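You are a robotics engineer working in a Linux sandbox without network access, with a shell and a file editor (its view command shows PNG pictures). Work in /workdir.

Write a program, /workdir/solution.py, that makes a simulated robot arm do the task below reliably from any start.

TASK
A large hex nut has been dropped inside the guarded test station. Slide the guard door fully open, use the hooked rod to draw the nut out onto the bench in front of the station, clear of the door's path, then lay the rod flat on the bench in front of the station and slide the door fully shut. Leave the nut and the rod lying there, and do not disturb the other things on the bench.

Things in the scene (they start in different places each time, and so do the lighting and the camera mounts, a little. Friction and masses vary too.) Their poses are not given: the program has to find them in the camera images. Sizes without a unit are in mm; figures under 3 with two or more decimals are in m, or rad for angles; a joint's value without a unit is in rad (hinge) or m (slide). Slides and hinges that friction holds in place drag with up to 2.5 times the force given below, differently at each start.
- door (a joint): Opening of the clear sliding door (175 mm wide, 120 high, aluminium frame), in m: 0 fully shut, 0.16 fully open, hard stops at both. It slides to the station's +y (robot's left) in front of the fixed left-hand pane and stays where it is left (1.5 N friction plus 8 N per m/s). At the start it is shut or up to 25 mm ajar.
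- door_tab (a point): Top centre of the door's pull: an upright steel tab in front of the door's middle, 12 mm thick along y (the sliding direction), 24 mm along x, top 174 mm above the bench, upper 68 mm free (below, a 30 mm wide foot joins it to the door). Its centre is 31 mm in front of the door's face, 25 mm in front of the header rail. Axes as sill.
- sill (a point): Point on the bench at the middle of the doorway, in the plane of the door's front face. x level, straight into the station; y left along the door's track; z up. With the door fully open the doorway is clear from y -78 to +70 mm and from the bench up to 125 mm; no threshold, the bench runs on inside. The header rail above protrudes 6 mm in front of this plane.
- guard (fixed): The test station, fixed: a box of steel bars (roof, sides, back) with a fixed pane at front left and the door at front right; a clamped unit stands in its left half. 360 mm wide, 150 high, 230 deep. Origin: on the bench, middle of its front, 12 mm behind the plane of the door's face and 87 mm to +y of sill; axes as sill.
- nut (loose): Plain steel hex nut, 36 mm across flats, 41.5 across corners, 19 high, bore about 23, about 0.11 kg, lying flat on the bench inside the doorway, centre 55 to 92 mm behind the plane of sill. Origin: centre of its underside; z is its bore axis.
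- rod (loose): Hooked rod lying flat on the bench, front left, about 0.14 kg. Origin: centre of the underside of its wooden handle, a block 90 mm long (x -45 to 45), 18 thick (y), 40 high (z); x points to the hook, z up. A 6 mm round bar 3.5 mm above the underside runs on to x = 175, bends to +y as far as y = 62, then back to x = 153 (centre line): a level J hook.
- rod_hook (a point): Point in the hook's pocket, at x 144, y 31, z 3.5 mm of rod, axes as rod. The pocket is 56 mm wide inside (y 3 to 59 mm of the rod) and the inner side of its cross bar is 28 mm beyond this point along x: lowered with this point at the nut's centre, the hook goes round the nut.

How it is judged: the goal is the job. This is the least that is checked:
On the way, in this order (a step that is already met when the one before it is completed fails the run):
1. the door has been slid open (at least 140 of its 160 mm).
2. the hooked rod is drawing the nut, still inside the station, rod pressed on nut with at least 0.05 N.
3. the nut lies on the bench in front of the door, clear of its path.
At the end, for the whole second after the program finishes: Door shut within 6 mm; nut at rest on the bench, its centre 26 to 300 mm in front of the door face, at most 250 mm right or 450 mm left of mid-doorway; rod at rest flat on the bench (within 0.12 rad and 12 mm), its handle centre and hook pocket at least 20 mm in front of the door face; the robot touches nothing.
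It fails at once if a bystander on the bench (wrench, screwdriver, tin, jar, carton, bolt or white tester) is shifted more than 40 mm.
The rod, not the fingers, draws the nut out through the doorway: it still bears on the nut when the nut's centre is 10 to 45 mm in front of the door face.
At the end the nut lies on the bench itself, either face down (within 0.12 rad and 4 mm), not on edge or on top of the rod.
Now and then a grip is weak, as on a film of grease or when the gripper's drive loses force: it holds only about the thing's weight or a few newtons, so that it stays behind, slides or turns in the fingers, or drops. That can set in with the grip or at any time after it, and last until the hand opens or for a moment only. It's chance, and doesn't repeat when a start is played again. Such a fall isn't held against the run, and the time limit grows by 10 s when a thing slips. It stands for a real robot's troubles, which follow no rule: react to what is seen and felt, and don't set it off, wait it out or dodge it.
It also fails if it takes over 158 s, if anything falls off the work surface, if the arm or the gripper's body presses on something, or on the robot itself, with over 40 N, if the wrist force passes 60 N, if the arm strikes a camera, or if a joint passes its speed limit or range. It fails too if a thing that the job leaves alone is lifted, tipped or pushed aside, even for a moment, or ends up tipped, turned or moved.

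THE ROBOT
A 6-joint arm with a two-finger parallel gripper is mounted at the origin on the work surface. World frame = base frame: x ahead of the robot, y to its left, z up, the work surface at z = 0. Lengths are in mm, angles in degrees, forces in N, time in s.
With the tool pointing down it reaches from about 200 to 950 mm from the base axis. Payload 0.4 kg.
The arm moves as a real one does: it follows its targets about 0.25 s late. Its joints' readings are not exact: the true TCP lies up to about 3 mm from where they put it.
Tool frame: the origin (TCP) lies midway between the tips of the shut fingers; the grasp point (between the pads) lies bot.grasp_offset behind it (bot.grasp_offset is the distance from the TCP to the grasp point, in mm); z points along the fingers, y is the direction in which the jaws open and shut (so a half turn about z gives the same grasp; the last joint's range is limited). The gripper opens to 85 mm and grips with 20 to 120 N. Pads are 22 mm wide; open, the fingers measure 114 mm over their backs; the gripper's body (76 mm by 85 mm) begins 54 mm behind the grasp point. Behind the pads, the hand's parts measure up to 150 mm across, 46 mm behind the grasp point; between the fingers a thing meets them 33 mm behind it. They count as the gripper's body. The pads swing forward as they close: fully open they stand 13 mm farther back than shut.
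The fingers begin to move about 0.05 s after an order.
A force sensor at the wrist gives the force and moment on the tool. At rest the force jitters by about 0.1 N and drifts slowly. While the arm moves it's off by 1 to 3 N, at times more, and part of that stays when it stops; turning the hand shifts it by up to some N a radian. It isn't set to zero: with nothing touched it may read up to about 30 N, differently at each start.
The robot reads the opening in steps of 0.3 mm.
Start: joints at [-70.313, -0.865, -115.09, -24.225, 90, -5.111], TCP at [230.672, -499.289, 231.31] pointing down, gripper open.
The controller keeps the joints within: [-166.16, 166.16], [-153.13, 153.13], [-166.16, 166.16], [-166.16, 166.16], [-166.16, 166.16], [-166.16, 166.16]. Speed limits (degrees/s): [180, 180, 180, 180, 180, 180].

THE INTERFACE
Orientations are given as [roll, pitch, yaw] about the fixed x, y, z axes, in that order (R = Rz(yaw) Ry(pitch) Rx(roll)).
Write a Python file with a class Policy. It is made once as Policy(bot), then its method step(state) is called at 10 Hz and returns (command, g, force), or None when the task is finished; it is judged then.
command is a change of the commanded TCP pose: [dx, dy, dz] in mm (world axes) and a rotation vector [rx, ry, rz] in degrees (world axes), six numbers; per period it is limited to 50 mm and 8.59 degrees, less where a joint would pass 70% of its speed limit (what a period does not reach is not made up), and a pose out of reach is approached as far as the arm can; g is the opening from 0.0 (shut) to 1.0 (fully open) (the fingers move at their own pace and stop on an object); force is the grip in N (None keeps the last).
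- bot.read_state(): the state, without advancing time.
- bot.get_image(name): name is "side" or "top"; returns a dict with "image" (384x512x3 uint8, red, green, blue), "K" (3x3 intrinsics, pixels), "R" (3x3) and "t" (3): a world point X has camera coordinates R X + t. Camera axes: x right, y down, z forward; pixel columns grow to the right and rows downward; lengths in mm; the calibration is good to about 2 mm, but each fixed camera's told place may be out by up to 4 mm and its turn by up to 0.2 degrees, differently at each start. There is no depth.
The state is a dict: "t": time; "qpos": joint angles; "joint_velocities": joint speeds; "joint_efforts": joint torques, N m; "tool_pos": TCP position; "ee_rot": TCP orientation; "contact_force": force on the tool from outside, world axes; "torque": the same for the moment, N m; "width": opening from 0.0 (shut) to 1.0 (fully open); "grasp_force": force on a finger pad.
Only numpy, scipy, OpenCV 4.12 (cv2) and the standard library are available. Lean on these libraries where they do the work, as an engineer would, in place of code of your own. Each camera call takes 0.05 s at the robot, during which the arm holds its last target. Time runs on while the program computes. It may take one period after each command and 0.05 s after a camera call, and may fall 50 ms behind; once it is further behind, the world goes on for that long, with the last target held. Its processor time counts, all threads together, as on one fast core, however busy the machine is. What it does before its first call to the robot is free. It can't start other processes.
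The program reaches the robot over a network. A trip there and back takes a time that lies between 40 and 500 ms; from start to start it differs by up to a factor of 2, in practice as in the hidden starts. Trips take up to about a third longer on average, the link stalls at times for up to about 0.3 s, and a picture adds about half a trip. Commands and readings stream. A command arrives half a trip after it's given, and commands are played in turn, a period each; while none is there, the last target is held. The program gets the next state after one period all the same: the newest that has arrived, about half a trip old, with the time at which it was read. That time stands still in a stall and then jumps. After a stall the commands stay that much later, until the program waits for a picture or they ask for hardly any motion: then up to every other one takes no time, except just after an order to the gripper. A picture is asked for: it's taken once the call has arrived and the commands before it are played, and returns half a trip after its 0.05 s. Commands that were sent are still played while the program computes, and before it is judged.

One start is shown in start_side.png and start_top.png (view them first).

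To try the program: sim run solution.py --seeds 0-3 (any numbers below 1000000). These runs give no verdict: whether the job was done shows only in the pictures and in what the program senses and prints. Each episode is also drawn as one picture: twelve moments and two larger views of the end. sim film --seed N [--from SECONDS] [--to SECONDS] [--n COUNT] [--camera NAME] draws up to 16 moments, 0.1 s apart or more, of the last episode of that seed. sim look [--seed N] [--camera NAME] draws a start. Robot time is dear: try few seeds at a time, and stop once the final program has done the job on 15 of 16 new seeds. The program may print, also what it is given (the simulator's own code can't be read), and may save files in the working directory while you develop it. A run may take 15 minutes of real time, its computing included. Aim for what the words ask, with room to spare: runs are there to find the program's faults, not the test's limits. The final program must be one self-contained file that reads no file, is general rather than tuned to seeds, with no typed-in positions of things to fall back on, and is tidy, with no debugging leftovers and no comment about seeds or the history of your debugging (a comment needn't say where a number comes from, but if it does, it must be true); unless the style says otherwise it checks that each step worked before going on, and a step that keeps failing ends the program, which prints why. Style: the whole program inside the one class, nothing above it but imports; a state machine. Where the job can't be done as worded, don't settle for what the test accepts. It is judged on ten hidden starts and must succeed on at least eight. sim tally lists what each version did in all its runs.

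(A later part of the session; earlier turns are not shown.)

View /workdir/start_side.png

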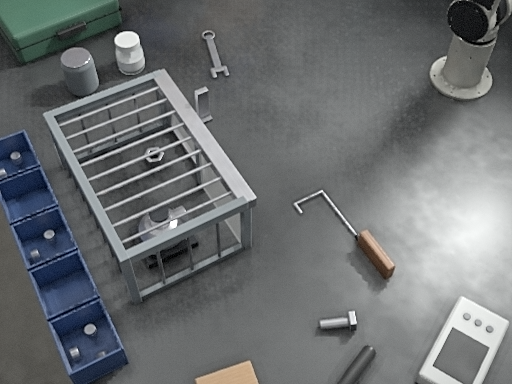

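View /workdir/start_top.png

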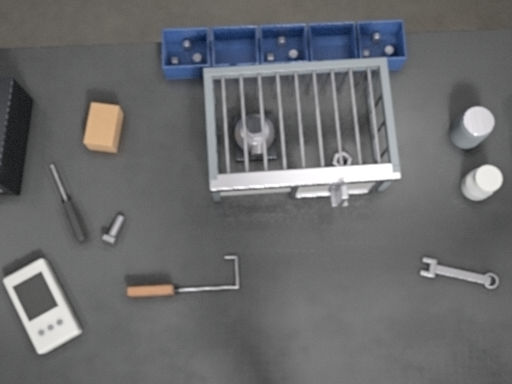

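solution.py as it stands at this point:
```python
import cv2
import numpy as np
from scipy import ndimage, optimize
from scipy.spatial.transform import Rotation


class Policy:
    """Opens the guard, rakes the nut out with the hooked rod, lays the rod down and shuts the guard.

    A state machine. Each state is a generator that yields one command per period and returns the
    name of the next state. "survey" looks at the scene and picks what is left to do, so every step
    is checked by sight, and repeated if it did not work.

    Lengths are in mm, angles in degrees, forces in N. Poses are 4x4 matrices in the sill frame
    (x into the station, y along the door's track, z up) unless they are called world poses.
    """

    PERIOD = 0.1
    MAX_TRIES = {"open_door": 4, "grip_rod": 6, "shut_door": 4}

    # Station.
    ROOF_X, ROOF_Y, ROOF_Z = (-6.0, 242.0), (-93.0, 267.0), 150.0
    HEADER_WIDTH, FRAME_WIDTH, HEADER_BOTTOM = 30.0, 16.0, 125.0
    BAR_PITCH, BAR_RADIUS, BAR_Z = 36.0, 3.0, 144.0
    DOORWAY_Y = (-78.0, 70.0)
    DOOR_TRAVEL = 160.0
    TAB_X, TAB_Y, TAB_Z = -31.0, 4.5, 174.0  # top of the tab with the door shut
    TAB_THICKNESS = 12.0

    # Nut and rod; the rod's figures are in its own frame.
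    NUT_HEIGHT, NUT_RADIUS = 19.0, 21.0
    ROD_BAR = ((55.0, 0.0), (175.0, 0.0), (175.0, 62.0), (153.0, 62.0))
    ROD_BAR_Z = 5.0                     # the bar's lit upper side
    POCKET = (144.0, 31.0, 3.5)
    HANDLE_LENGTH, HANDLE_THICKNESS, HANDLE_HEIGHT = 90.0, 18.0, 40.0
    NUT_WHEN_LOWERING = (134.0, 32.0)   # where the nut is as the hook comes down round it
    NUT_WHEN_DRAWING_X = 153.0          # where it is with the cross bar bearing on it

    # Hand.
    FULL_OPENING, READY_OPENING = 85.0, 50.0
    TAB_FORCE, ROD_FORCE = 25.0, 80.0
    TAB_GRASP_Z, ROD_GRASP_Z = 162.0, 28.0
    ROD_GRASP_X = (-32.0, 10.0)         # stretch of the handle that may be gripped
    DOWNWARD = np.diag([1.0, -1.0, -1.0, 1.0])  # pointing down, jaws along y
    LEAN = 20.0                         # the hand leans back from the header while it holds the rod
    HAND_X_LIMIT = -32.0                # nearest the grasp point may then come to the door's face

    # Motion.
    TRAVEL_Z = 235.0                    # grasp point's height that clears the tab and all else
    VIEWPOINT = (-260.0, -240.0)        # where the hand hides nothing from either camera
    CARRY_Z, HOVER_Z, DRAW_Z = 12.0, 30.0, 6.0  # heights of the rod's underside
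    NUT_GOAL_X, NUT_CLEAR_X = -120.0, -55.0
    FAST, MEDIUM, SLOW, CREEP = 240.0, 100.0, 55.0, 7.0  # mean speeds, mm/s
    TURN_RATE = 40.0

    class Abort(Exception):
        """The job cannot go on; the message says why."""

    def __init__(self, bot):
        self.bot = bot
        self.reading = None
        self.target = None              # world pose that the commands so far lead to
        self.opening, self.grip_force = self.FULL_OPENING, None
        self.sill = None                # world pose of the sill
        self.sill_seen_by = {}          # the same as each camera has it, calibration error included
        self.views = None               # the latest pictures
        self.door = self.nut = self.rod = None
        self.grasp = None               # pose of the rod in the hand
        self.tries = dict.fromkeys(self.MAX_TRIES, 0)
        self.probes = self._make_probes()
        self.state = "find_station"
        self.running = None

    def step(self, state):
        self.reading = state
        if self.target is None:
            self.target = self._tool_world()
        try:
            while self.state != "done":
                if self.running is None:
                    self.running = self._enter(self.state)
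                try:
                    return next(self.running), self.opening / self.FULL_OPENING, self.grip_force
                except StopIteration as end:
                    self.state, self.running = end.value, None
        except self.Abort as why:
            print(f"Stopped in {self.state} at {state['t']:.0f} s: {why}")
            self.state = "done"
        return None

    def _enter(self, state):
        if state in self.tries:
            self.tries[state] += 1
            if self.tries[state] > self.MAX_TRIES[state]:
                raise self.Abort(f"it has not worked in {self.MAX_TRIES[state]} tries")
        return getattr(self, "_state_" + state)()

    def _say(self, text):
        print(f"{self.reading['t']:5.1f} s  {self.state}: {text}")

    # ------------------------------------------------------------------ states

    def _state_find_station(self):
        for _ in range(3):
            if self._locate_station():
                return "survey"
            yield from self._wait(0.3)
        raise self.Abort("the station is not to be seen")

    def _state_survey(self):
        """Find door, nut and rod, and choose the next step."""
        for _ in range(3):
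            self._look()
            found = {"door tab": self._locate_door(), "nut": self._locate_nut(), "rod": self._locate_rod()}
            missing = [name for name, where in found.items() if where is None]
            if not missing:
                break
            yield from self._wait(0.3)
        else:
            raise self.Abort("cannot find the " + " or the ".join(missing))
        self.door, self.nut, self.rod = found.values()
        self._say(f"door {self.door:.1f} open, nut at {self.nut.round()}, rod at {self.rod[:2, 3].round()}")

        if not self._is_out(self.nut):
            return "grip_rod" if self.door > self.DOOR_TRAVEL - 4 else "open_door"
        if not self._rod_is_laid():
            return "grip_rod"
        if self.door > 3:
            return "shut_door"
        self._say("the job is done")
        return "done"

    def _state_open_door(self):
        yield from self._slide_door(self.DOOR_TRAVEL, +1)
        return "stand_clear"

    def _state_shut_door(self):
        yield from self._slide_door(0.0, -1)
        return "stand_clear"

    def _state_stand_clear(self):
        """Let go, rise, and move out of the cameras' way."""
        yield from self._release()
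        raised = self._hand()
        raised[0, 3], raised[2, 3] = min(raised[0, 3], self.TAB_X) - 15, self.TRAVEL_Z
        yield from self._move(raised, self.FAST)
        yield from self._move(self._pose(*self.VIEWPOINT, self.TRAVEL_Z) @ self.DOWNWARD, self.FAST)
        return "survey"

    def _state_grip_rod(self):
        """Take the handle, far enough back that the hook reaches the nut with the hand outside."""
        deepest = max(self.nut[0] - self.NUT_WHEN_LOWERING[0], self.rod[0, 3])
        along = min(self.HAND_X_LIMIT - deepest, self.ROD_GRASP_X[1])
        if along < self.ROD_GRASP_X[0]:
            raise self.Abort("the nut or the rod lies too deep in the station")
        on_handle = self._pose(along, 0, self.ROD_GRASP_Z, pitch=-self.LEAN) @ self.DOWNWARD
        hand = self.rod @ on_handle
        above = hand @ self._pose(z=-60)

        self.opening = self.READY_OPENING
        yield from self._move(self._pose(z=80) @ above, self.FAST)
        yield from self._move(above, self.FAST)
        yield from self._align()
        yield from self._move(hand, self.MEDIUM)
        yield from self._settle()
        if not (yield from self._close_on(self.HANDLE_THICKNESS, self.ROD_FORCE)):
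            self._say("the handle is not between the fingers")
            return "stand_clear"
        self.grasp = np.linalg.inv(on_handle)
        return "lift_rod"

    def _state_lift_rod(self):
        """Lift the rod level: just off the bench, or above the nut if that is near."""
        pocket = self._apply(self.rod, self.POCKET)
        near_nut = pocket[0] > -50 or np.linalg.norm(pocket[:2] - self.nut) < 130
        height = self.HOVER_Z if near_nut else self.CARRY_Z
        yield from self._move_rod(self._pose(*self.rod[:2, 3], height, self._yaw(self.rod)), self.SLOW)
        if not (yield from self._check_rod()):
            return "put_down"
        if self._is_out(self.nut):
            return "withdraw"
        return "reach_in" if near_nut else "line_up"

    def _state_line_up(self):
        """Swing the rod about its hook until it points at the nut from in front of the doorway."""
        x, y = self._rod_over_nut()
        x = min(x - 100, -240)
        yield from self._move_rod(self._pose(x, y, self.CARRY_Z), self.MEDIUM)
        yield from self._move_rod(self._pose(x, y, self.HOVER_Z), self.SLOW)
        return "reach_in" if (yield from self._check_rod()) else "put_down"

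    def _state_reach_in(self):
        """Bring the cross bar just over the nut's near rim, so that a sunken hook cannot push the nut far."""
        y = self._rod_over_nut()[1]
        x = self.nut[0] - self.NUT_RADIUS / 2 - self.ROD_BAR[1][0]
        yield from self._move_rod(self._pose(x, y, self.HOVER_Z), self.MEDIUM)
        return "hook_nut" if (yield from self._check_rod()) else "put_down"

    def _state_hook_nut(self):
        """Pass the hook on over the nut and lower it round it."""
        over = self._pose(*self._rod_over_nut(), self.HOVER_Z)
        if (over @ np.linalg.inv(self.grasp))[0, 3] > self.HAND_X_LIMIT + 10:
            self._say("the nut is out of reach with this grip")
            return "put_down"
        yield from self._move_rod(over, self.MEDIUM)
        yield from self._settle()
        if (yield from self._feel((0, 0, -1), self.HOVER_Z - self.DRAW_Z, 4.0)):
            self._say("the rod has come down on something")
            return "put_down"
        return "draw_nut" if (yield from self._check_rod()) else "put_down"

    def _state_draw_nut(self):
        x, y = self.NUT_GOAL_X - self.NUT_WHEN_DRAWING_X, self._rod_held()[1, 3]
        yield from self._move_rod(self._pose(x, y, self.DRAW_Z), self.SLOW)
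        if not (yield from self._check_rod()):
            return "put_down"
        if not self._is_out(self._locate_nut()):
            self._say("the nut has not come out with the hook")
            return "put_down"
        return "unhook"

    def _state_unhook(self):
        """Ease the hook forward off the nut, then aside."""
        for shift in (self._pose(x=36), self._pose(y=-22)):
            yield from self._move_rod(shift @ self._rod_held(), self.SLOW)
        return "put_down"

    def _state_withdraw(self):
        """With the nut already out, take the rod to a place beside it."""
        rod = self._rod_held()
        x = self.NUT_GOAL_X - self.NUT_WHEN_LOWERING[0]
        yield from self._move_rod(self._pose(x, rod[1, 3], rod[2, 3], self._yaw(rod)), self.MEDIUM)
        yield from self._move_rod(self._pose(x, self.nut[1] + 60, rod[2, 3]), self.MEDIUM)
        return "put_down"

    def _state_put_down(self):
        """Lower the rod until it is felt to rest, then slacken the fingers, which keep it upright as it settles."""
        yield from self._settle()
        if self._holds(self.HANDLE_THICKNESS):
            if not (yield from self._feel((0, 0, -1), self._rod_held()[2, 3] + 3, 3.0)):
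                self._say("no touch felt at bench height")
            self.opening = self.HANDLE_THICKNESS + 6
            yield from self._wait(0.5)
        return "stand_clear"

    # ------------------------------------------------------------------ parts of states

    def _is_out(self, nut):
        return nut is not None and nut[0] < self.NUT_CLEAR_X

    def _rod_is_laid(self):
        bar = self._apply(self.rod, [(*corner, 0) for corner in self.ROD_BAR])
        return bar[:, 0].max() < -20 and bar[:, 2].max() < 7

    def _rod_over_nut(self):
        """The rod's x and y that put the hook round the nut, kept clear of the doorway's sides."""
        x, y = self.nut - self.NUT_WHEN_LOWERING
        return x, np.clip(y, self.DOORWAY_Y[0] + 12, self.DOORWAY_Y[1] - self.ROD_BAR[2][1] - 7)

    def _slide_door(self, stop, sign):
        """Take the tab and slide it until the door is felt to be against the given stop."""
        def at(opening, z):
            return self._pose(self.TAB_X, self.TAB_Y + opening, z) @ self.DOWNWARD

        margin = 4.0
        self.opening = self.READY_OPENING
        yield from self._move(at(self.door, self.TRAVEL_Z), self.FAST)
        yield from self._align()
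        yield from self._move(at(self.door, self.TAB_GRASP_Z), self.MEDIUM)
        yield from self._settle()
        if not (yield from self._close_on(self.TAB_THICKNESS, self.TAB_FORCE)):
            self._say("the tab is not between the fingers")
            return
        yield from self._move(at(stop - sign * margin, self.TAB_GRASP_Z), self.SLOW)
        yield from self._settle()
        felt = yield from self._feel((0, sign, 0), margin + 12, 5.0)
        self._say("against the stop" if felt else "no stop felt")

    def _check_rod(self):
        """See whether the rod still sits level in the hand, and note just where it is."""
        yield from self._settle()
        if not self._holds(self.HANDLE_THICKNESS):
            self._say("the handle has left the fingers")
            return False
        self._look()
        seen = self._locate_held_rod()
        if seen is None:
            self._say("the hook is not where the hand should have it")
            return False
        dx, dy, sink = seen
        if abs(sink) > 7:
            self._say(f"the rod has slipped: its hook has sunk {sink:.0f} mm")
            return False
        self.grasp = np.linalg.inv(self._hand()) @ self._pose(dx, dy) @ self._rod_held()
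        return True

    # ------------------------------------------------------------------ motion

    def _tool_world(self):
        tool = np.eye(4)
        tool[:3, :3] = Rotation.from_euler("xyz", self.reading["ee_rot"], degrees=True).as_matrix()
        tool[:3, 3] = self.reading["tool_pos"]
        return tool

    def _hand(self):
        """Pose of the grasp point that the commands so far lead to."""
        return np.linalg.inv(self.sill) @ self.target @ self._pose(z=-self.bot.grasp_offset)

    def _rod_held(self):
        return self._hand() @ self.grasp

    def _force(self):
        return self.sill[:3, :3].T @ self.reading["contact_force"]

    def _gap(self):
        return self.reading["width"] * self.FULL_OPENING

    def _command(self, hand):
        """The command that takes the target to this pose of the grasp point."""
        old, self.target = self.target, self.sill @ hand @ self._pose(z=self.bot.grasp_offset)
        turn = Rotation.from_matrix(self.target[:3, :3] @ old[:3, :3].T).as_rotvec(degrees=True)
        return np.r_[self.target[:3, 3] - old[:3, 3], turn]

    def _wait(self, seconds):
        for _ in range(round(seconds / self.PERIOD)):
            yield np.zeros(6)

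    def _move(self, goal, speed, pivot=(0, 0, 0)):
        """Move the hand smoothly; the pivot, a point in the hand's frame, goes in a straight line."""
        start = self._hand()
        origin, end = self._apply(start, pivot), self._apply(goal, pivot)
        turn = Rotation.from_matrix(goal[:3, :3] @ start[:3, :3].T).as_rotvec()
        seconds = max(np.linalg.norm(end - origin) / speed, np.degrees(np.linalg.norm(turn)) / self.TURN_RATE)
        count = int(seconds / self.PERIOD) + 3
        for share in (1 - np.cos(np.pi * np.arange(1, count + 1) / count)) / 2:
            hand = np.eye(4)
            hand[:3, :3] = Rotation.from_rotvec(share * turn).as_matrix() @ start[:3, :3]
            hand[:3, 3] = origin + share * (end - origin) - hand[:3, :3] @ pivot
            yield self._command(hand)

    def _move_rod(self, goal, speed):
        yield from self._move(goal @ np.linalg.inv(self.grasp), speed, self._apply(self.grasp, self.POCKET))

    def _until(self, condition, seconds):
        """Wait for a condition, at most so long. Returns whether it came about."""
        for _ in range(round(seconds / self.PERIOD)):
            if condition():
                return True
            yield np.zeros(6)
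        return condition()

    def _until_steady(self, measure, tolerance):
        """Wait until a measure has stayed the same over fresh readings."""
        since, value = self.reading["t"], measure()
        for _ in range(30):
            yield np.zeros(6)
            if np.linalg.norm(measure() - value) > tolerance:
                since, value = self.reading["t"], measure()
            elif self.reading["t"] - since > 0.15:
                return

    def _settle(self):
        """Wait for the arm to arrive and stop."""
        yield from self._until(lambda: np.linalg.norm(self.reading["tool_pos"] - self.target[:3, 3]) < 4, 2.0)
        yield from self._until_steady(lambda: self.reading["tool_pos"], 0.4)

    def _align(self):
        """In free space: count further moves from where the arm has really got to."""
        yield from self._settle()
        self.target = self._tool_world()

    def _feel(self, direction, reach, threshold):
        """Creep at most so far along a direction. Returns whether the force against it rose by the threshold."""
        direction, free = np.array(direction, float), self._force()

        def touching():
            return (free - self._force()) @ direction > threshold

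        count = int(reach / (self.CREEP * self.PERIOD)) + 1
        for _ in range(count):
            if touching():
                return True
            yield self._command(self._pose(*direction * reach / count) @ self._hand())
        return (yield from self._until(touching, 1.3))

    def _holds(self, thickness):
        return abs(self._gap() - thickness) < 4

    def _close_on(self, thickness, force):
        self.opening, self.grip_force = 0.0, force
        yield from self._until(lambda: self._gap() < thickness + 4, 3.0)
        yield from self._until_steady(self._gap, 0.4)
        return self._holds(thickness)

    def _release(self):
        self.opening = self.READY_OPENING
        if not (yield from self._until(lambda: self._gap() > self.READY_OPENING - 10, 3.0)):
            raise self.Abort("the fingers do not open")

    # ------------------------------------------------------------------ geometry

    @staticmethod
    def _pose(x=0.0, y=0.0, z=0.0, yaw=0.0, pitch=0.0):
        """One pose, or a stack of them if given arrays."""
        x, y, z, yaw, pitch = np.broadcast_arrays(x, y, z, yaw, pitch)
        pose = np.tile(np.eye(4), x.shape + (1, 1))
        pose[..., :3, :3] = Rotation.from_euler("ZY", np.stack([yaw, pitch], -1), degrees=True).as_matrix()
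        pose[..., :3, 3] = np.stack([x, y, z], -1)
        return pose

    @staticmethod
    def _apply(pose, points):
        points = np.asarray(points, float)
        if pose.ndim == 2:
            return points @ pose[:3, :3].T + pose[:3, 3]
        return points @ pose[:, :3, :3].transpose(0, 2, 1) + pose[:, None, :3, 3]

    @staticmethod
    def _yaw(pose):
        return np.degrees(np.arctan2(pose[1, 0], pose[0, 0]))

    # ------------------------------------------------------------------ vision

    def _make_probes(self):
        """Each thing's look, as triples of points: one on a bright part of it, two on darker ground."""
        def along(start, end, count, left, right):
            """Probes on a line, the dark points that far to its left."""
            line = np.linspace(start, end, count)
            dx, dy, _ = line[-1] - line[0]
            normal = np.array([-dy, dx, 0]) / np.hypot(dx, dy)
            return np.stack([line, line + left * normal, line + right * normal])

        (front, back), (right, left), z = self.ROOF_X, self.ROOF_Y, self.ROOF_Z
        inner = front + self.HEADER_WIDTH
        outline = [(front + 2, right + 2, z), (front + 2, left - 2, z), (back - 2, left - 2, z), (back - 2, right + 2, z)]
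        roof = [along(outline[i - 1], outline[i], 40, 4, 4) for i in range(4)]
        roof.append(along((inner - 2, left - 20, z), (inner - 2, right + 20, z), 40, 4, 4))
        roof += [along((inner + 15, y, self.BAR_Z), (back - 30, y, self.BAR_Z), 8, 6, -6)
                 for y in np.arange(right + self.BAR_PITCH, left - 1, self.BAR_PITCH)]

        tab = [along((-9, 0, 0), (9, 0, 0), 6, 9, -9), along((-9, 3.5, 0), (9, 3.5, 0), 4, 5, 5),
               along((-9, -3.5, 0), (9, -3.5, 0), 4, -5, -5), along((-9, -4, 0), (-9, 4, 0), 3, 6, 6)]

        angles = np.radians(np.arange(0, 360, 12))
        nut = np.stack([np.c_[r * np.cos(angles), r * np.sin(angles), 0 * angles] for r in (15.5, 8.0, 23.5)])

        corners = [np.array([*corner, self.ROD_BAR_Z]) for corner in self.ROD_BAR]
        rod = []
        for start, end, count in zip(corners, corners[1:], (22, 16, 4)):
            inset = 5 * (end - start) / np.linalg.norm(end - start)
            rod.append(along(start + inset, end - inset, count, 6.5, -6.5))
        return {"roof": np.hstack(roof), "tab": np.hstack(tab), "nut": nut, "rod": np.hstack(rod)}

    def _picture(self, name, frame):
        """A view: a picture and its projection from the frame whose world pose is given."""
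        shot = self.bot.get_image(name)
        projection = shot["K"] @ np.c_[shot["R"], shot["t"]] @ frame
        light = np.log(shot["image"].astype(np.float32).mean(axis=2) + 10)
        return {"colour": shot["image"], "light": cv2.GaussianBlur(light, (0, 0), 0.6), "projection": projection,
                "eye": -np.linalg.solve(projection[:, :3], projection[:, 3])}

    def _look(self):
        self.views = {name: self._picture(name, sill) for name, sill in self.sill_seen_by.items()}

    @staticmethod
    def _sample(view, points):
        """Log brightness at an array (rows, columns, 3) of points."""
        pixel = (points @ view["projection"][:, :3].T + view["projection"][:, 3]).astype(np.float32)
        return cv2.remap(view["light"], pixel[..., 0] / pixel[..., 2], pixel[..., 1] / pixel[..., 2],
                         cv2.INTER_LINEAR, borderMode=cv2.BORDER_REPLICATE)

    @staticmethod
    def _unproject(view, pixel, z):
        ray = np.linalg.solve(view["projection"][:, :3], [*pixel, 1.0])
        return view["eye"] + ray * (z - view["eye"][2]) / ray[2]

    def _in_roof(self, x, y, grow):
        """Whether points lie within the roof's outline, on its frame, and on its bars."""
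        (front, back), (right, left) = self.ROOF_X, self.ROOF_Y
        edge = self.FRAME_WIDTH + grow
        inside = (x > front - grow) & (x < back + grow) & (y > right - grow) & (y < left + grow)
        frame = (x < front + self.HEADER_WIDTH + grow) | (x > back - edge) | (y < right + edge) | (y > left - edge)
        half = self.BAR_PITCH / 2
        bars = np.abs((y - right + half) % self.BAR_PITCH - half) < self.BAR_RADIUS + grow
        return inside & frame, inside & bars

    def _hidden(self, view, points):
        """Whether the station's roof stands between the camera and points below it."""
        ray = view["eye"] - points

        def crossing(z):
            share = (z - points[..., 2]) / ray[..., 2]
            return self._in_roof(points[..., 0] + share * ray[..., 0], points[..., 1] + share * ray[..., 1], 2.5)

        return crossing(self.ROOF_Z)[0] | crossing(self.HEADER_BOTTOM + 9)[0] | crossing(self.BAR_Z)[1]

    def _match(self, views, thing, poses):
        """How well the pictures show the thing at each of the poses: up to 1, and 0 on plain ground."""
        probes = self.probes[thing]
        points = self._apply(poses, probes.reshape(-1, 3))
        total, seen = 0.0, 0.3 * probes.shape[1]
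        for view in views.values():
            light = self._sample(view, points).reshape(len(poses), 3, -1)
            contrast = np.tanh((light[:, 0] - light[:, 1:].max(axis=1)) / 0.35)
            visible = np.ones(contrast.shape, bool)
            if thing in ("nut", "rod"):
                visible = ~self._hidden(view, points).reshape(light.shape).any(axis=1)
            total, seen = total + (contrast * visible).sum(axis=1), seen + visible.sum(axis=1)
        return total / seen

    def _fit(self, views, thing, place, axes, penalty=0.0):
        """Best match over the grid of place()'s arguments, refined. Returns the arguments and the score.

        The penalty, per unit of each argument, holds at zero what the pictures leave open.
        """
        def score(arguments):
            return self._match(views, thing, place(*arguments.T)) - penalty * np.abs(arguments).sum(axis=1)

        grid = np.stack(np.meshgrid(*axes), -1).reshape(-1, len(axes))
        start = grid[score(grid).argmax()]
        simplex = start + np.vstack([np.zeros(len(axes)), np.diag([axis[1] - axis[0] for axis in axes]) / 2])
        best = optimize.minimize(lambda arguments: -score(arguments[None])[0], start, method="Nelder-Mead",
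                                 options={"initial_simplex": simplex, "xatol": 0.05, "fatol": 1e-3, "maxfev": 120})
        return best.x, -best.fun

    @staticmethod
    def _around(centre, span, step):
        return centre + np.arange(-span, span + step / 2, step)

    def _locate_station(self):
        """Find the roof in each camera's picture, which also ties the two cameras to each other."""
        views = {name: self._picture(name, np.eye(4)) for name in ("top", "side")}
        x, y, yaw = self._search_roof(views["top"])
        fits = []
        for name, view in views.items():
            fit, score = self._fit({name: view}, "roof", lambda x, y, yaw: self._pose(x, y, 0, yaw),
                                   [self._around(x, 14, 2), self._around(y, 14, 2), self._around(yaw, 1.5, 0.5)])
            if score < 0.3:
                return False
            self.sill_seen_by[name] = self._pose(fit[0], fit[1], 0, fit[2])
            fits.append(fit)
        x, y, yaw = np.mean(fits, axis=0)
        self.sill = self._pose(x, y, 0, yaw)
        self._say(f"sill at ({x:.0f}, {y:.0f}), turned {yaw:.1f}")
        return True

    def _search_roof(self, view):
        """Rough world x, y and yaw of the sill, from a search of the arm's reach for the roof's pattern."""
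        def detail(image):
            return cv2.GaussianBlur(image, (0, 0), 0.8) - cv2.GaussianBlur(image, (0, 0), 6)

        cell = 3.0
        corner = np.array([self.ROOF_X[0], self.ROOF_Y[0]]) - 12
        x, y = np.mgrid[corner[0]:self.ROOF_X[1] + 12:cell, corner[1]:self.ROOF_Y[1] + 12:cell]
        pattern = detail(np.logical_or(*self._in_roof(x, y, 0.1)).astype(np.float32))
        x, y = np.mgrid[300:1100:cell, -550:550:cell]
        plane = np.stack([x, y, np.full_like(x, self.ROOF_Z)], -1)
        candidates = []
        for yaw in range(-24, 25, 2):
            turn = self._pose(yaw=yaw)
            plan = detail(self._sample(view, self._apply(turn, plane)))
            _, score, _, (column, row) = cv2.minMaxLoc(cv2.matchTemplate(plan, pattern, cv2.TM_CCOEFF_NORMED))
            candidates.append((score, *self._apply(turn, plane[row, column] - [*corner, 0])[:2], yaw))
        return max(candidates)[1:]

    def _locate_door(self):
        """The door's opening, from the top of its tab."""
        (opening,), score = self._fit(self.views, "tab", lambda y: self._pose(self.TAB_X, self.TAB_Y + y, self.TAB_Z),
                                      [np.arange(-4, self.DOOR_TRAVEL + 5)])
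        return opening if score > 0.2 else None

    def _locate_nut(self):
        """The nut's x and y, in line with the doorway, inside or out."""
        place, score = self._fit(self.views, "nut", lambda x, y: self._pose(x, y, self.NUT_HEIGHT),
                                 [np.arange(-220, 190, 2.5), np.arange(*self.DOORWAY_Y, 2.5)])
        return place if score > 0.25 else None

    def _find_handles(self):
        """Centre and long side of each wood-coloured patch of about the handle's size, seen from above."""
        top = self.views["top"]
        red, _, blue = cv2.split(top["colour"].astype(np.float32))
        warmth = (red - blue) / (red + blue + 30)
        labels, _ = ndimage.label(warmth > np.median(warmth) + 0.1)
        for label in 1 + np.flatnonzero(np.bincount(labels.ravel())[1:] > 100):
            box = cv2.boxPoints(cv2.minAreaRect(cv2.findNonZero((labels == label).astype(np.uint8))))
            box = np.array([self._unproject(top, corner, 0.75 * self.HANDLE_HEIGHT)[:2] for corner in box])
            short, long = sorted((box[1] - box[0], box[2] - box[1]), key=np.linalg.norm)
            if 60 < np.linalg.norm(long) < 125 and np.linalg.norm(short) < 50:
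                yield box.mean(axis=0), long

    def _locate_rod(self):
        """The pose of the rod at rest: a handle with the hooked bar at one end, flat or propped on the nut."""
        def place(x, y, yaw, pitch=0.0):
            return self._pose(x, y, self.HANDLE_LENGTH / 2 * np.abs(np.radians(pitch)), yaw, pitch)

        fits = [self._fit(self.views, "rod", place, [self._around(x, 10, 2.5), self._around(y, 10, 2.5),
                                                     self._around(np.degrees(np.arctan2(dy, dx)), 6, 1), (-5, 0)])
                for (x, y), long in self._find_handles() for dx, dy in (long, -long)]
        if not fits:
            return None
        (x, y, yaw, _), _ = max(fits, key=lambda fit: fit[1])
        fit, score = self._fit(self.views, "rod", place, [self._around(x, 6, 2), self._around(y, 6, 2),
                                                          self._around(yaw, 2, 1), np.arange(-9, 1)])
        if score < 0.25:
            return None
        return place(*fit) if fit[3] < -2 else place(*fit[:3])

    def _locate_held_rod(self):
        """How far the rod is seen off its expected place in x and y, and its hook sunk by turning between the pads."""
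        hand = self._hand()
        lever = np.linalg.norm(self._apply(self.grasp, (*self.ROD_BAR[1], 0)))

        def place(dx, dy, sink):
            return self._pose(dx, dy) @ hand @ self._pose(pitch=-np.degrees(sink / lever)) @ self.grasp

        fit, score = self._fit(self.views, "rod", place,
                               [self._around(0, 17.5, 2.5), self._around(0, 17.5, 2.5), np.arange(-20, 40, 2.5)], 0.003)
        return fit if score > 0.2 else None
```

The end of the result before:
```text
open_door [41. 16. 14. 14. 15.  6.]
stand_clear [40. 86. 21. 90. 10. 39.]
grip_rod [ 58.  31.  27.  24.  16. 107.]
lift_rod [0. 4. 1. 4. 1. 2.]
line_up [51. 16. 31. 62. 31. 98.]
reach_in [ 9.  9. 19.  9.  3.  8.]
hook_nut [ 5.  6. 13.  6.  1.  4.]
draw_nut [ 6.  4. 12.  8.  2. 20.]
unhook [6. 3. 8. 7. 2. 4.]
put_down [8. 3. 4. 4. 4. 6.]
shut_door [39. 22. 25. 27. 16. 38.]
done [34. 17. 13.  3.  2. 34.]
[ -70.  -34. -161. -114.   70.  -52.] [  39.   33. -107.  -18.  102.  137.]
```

```bash
cd /workdir; python3 - <<'E'
import pickle,numpy as np,collections
np.set_printoptions(precision=0,suppress=True,linewidth=150)
for i in range(1,5):
    V=collections.defaultdict(list)
    for s,st,tg,r in pickle.load(open(f'data/log{i}.pkl','rb'))['L']:
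        V[s].append((st['qpos'][2],st['qpos'],st['tool_pos']))
    for s in V:
        m=min(V[s],key=lambda a:a[0])
        if m[0]<-148: print(i,s,m[1],m[2],round(np.hypot(*m[2][:2])))
E
sim film --seed 1 --from 34 --to 60 --n 8
```

```text
1 stand_clear [ -22.    1. -157.  -87.   97.  -19.] [389. -78.  77.] 396
1 line_up [  -4.   20. -159. -108.   86.   12.] [375.   5.  23.] 375
1 reach_in [ -18.   14. -158. -101.   96.  -15.] [389. -53.  40.] 393
1 draw_nut [ -20.   23. -161. -114.   96.  -17.] [356. -54.  16.] 360
1 unhook [ -20.   23. -161. -114.   96.  -17.] [356. -54.  16.] 360
1 put_down [ -18.   23. -157. -109.   96.  -16.] [389. -55.  16.] 393
2 stand_clear [ -30.    4. -155.  -87.   98.  -23.] [ 388. -133.   73.] 410
2 line_up [ -10.   20. -158. -107.   86.   12.] [384. -34.  23.] 385
2 reach_in [ -27.   15. -155.  -99.   97.  -20.] [ 395. -113.   40.] 411
2 draw_nut [ -29.   22. -160. -110.   98.  -22.] [ 357. -107.   16.] 373
2 unhook [ -29.   22. -160. -110.   98.  -22.] [ 357. -107.   16.] 373
2 put_down [ -26.   22. -155. -106.   97.  -20.] [ 392. -111.   16.] 407
3 stand_clear [ -37.    5. -150.  -81.  102.  -37.] [ 398. -185.   76.] 439
3 line_up [ -14.   20. -157. -106.   87.    8.] [390. -56.  23.] 394
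3 reach_in [ -35.   14. -152.  -92.  102.  -34.] [ 398. -167.   40.] 431
3 draw_nut [ -38.   20. -156. -101.  102.  -37.] [ 365. -163.   16.] 400
3 unhook [ -38.   20. -156. -101.  102.  -37.] [ 365. -163.   16.] 400
3 put_down [ -35.   21. -152.  -99.  102.  -34.] [ 396. -162.   16.] 428
4 stand_clear [ -28.    1. -154.  -82.   98.  -22.] [ 403. -123.   87.] 421
4 line_up [  -7.   20. -157. -106.   86.   13.] [393. -13.  23.] 394
4 reach_in [ -24.   15. -154.  -98.   97.  -19.] [ 403. -101.   40.] 416
4 draw_nut [ -26.   22. -158. -109.   97.  -21.] [373. -98.  16.] 385
4 unhook [ -26.   22. -158. -109.   97.  -21.] [372. -98.  16.] 385
4 put_down [ -24.   23. -153. -105.   97.  -19.] [ 407. -100.   16.] 419
picture: /workdir/pics/part_0_1.png
```

View /workdir/pics/part_0_1.png

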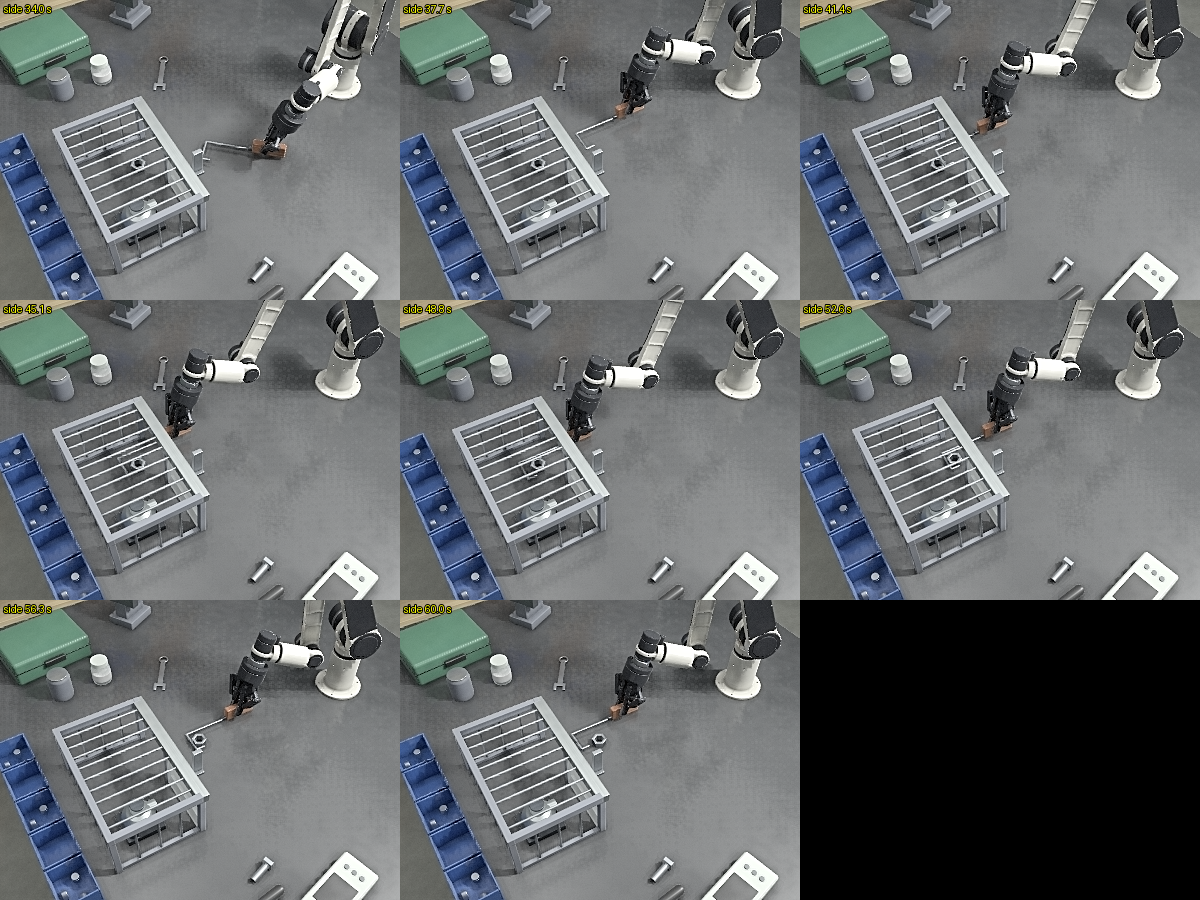

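```bash
cd /workdir; python3 - <<'E'
s=open('solution.py').read()
s=s.replace("LEAN = 20.0","LEAN = 15.0").replace("HAND_X_LIMIT = -32.0","HAND_X_LIMIT = -42.0").replace("-120.0, -55.0","-105.0, -55.0")
open('solution.py','w').write(s)
E
cat > dev/inj.py <<'E'


_L = Policy
class Policy(_L):
    """Test harness: slackens the fingers once, DELAY s into STATE, for DUR s or until the program opens them."""
    n=0; left=None
    def step(s, st):
        r=super().step(st)
        if r is None: return r
        if s.state==STATE and s.opening==0 and s.left is None:
            s.n+=1
            if s.n>DELAY*10: s.left=int(DUR*10); s._say('INJECT')
        if s.left:
            s.left-=1
            if s.opening>0: s.left=0
            else: return r[0],GAP/85,r[2]
        return r
E
cat > dev/inj.sh <<'E'
#!/bin/bash
# seed state delay dur gap
cd /workdir; f=dev/inj_$1.py; (cat solution.py dev/logger.py dev/inj.py; echo "STATE='$2';DELAY=$3;DUR=$4;GAP=$5") > $f
sim run $f --seeds $1 > /tmp/o$1.txt 2>&1; mv $(awk '/LOG/{print $2}' /tmp/o$1.txt) data/log$1.pkl
E
chmod +x dev/inj.sh
dev/inj.sh 5 line_up 1.8 99 18.6 & dev/inj.sh 6 reach_in 0.3 0.2 18.6 & dev/inj.sh 7 hook_nut 0.2 99 18.6 & dev/inj.sh 8 draw_nut 1.5 99 18.6 & wait; cat /tmp/o[5-8].txt | cut -c1-170
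```

```text
seed 5: ran (125.47 s, 3.67 s of it while the program computed)
  peaks (forces smoothed over 0.04 s; joint_speed as a share of its limit): {'wrist_N': 25.99, 'joint_speed': 0.58}
  printed:
    LOG /workdir/data/log_1799222793707874157.pkl
      0.0 s  find_station: sill at (647, -43), turned -3.0
      0.0 s  survey: door 11.9 open, nut at [58. -5.], rod at [-241.  351.] {'roof': 0.65, 'tab': 0.59, 'nut': 0.58, 'rod': 0.7}
     17.8 s  open_door: against the stop
     21.6 s  survey: door 159.7 open, nut at [59. -5.], rod at [-242.  351.] {'roof': 0.65, 'tab': 0.63, 'nut': 0.58, 'rod': 0.71}
     33.8 s  lift_rod: fit [ 2.7 -0.8 -0. ] 0.73
     37.5 s  line_up: INJECT
     40.4 s  line_up: fit [ 3.9 17.3 -4.1] 0.28
     44.9 s  reach_in: fit [-16.5   2.6   0. ] -0.01
     44.9 s  reach_in: the hook is not where the hand should have it
     53.1 s  put_down: no touch felt at bench height
     56.7 s  survey: door 159.7 open, nut at [59. -5.], rod at [-245.  -40.] {'roof': 0.65, 'tab': 0.62, 'nut': 0.59, 'rod': 0.73}
     67.6 s  lift_rod: fit [-0.1 -0.6 -0.1] 0.74
     71.7 s  line_up: fit [-0.3 -0.3 -0.2] 0.70
     76.4 s  reach_in: fit [ 0.2  0.  -0. ] 0.40
     85.6 s  hook_nut: fit [-0.  -0.3 -0.2] 0.71
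     92.3 s  draw_nut: fit [1.1 0.2 0.1] 0.58
    102.7 s  survey: door 159.6 open, nut at [-104.   -3.], rod at [-220.  -59.] {'roof': 0.65, 'tab': 0.63, 'nut': 0.82, 'rod': 0.72}
    118.5 s  shut_door: against the stop
    121.6 s  survey: door 1.3 open, nut at [-104.   -3.], rod at [-220.  -57.] {'roof': 0.65, 'tab': 0.58, 'nut': 0.82, 'rod': 0.66}
    121.6 s  survey: the job is done {'roof': 0.65, 'tab': 0.58, 'nut': 0.82, 'rod': 0.66}
seed 5 drawn, picture: /workdir/pics/film_25_5.png
1 run
seed 6: ran (101.48 s, 3.36 s of it while the program computed)
  peaks (forces smoothed over 0.04 s; joint_speed as a share of its limit): {'wrist_N': 18.46, 'joint_speed': 0.5}
  printed:
    LOG /workdir/data/log_1799222793640576131.pkl
      0.0 s  find_station: sill at (635, -107), turned -1.7
      0.0 s  survey: door -0.5 open, nut at [92.  6.], rod at [-193.  361.] {'roof': 0.69, 'tab': 0.55, 'nut': 0.72, 'rod': 0.78}
     15.9 s  open_door: against the stop
     19.5 s  survey: door 159.7 open, nut at [92.  6.], rod at [-193.  361.] {'roof': 0.69, 'tab': 0.6, 'nut': 0.72, 'rod': 0.8}
     30.7 s  lift_rod: fit [0.3 0.  0.3] 0.79
     36.3 s  line_up: fit [-0.7 -0.9 -0.1] 0.72
     38.1 s  reach_in: INJECT
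     40.7 s  reach_in: the handle has left the fingers
     44.0 s  survey: door 159.6 open, nut at [103.   8.], rod at [-92. -23.] {'roof': 0.69, 'tab': 0.61, 'nut': 0.62, 'rod': 0.58}
     53.7 s  lift_rod: fit [-0.8 -0.   0.1] 0.65
     56.5 s  reach_in: fit [-0.1  0.1 -0.2] 0.63
     65.2 s  hook_nut: fit [ 0.6 -0.9  0. ] 0.68
     72.0 s  draw_nut: fit [-0.6  0.4  0.7] 0.49
     80.8 s  survey: door 159.7 open, nut at [-105.    9.], rod at [-221.  -48.] {'roof': 0.69, 'tab': 0.6, 'nut': 0.81, 'rod': 0.7}
     95.2 s  shut_door: against the stop
     98.0 s  survey: door -0.6 open, nut at [-105.    9.], rod at [-221.  -48.] {'roof': 0.69, 'tab': 0.56, 'nut': 0.82, 'rod': 0.69}
     98.0 s  survey: the job is done {'roof': 0.69, 'tab': 0.56, 'nut': 0.82, 'rod': 0.69}
seed 6 drawn, picture: /workdir/pics/film_22_6.png
1 run
seed 7: ran (127.43 s, 3.62 s of it while the program computed)
  peaks (forces smoothed over 0.04 s; joint_speed as a share of its limit): {'wrist_N': 26.02, 'joint_speed': 0.58}
  printed:
    LOG /workdir/data/log_1799222793693610858.pkl
      0.0 s  find_station: sill at (637, -31), turned -3.7
      0.0 s  survey: door 6.7 open, nut at [67. 20.], rod at [-197.  300.] {'roof': 0.64, 'tab': 0.76, 'nut': 0.65, 'rod': 0.75}
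     18.1 s  open_door: against the stop
     21.9 s  survey: door 159.3 open, nut at [67. 20.], rod at [-197.  300.] {'roof': 0.64, 'tab': 0.8, 'nut': 0.65, 'rod': 0.76}
     34.6 s  lift_rod: fit [ 1.8 -0.1  0. ] 0.79
     41.0 s  line_up: fit [-0.9 -3.4 -1.5] 0.59
     46.0 s  reach_in: fit [ 0.  -0.1 -2.5] 0.54
     48.2 s  hook_nut: INJECT
     55.6 s  hook_nut: fit [-0.7 -0.1  0.2] 0.09
     55.6 s  hook_nut: the hook is not where the hand should have it
     60.2 s  put_down: no touch felt at bench height
     64.3 s  survey: door 159.3 open, nut at [66. 20.], rod at [-110.  -13.] {'roof': 0.64, 'tab': 0.8, 'nut': 0.58, 'rod': 0.45}
     75.6 s  lift_rod: fit [-0.8 -1.6  0. ] 0.52
     79.0 s  reach_in: fit [-1.1 -0.1 -0.9] 0.52
     88.0 s  hook_nut: fit [-0.6 -0.3 -0.2] 0.64
     94.8 s  draw_nut: fit [ 0.8 -0.2  1. ] 0.54
    105.0 s  survey: door 159.3 open, nut at [-104.   21.], rod at [-218.  -35.] {'roof': 0.64, 'tab': 0.81, 'nut': 0.82, 'rod': 0.7}
    120.4 s  shut_door: against the stop
    123.7 s  survey: door 0.3 open, nut at [-104.   21.], rod at [-218.  -35.] {'roof': 0.64, 'tab': 0.74, 'nut': 0.83, 'rod': 0.7}
    123.7 s  survey: the job is done {'roof': 0.64, 'tab': 0.74, 'nut': 0.83, 'rod': 0.7}
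seed 7 drawn, picture: /workdir/pics/film_23_7.png
1 run
seed 8: ran (136.56 s, 3.79 s of it while the program computed)
  peaks (forces smoothed over 0.04 s; joint_speed as a share of its limit): {'wrist_N': 19.47, 'joint_speed': 0.58}
  printed:
    LOG /workdir/data/log_1799222793719572766.pkl
      0.0 s  find_station: sill at (633, -24), turned 3.9
      0.0 s  survey: door 4.8 open, nut at [87. -6.], rod at [-189.  316.] {'roof': 0.66, 'tab': 0.67, 'nut': 0.7, 'rod': 0.65}
     18.9 s  open_door: against the stop
     22.7 s  survey: door 160.2 open, nut at [87. -5.], rod at [-189.  317.] {'roof': 0.66, 'tab': 0.63, 'nut': 0.69, 'rod': 0.67}
     35.4 s  lift_rod: fit [-0.7 -0.2 -0.9] 0.63
     42.2 s  line_up: fit [-8.5 -5.5 -1.3] 0.67
     47.7 s  reach_in: fit [ 0.7  0.3 -2.4] 0.41
     56.9 s  hook_nut: fit [-0.  -0.6 -1. ] 0.72
     60.3 s  draw_nut: INJECT
     64.2 s  draw_nut: fit [ 0.2 -4.7  1.5] -0.03
     64.2 s  draw_nut: the hook is not where the hand should have it
     68.8 s  put_down: no touch felt at bench height
     72.5 s  survey: door 160.2 open, nut at [55. -1.], rod at [-99. -37.] {'roof': 0.66, 'tab': 0.63, 'nut': 0.59, 'rod': 0.56}
     84.0 s  lift_rod: fit [-0.3 -4.7 -0.3] 0.40
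     87.7 s  reach_in: fit [-0.3 -0.6 -0.1] 0.56
     97.1 s  hook_nut: fit [ 0.1 -0.8 -0. ] 0.67
    103.7 s  draw_nut: fit [0.6 0.3 1.1] 0.51
    113.9 s  survey: door 160.2 open, nut at [-104.   -5.], rod at [-219.  -57.] {'roof': 0.66, 'tab': 0.63, 'nut': 0.83, 'rod': 0.72}
    129.6 s  shut_door: against the stop
    132.8 s  survey: door -0.1 open, nut at [-104.   -4.], rod at [-219.  -58.] {'roof': 0.66, 'tab': 0.72, 'nut': 0.83, 'rod': 0.65}
    132.8 s  survey: the job is done {'roof': 0.66, 'tab': 0.72, 'nut': 0.83, 'rod': 0.65}
seed 8 drawn, picture: /workdir/pics/film_24_8.png
1 run
```

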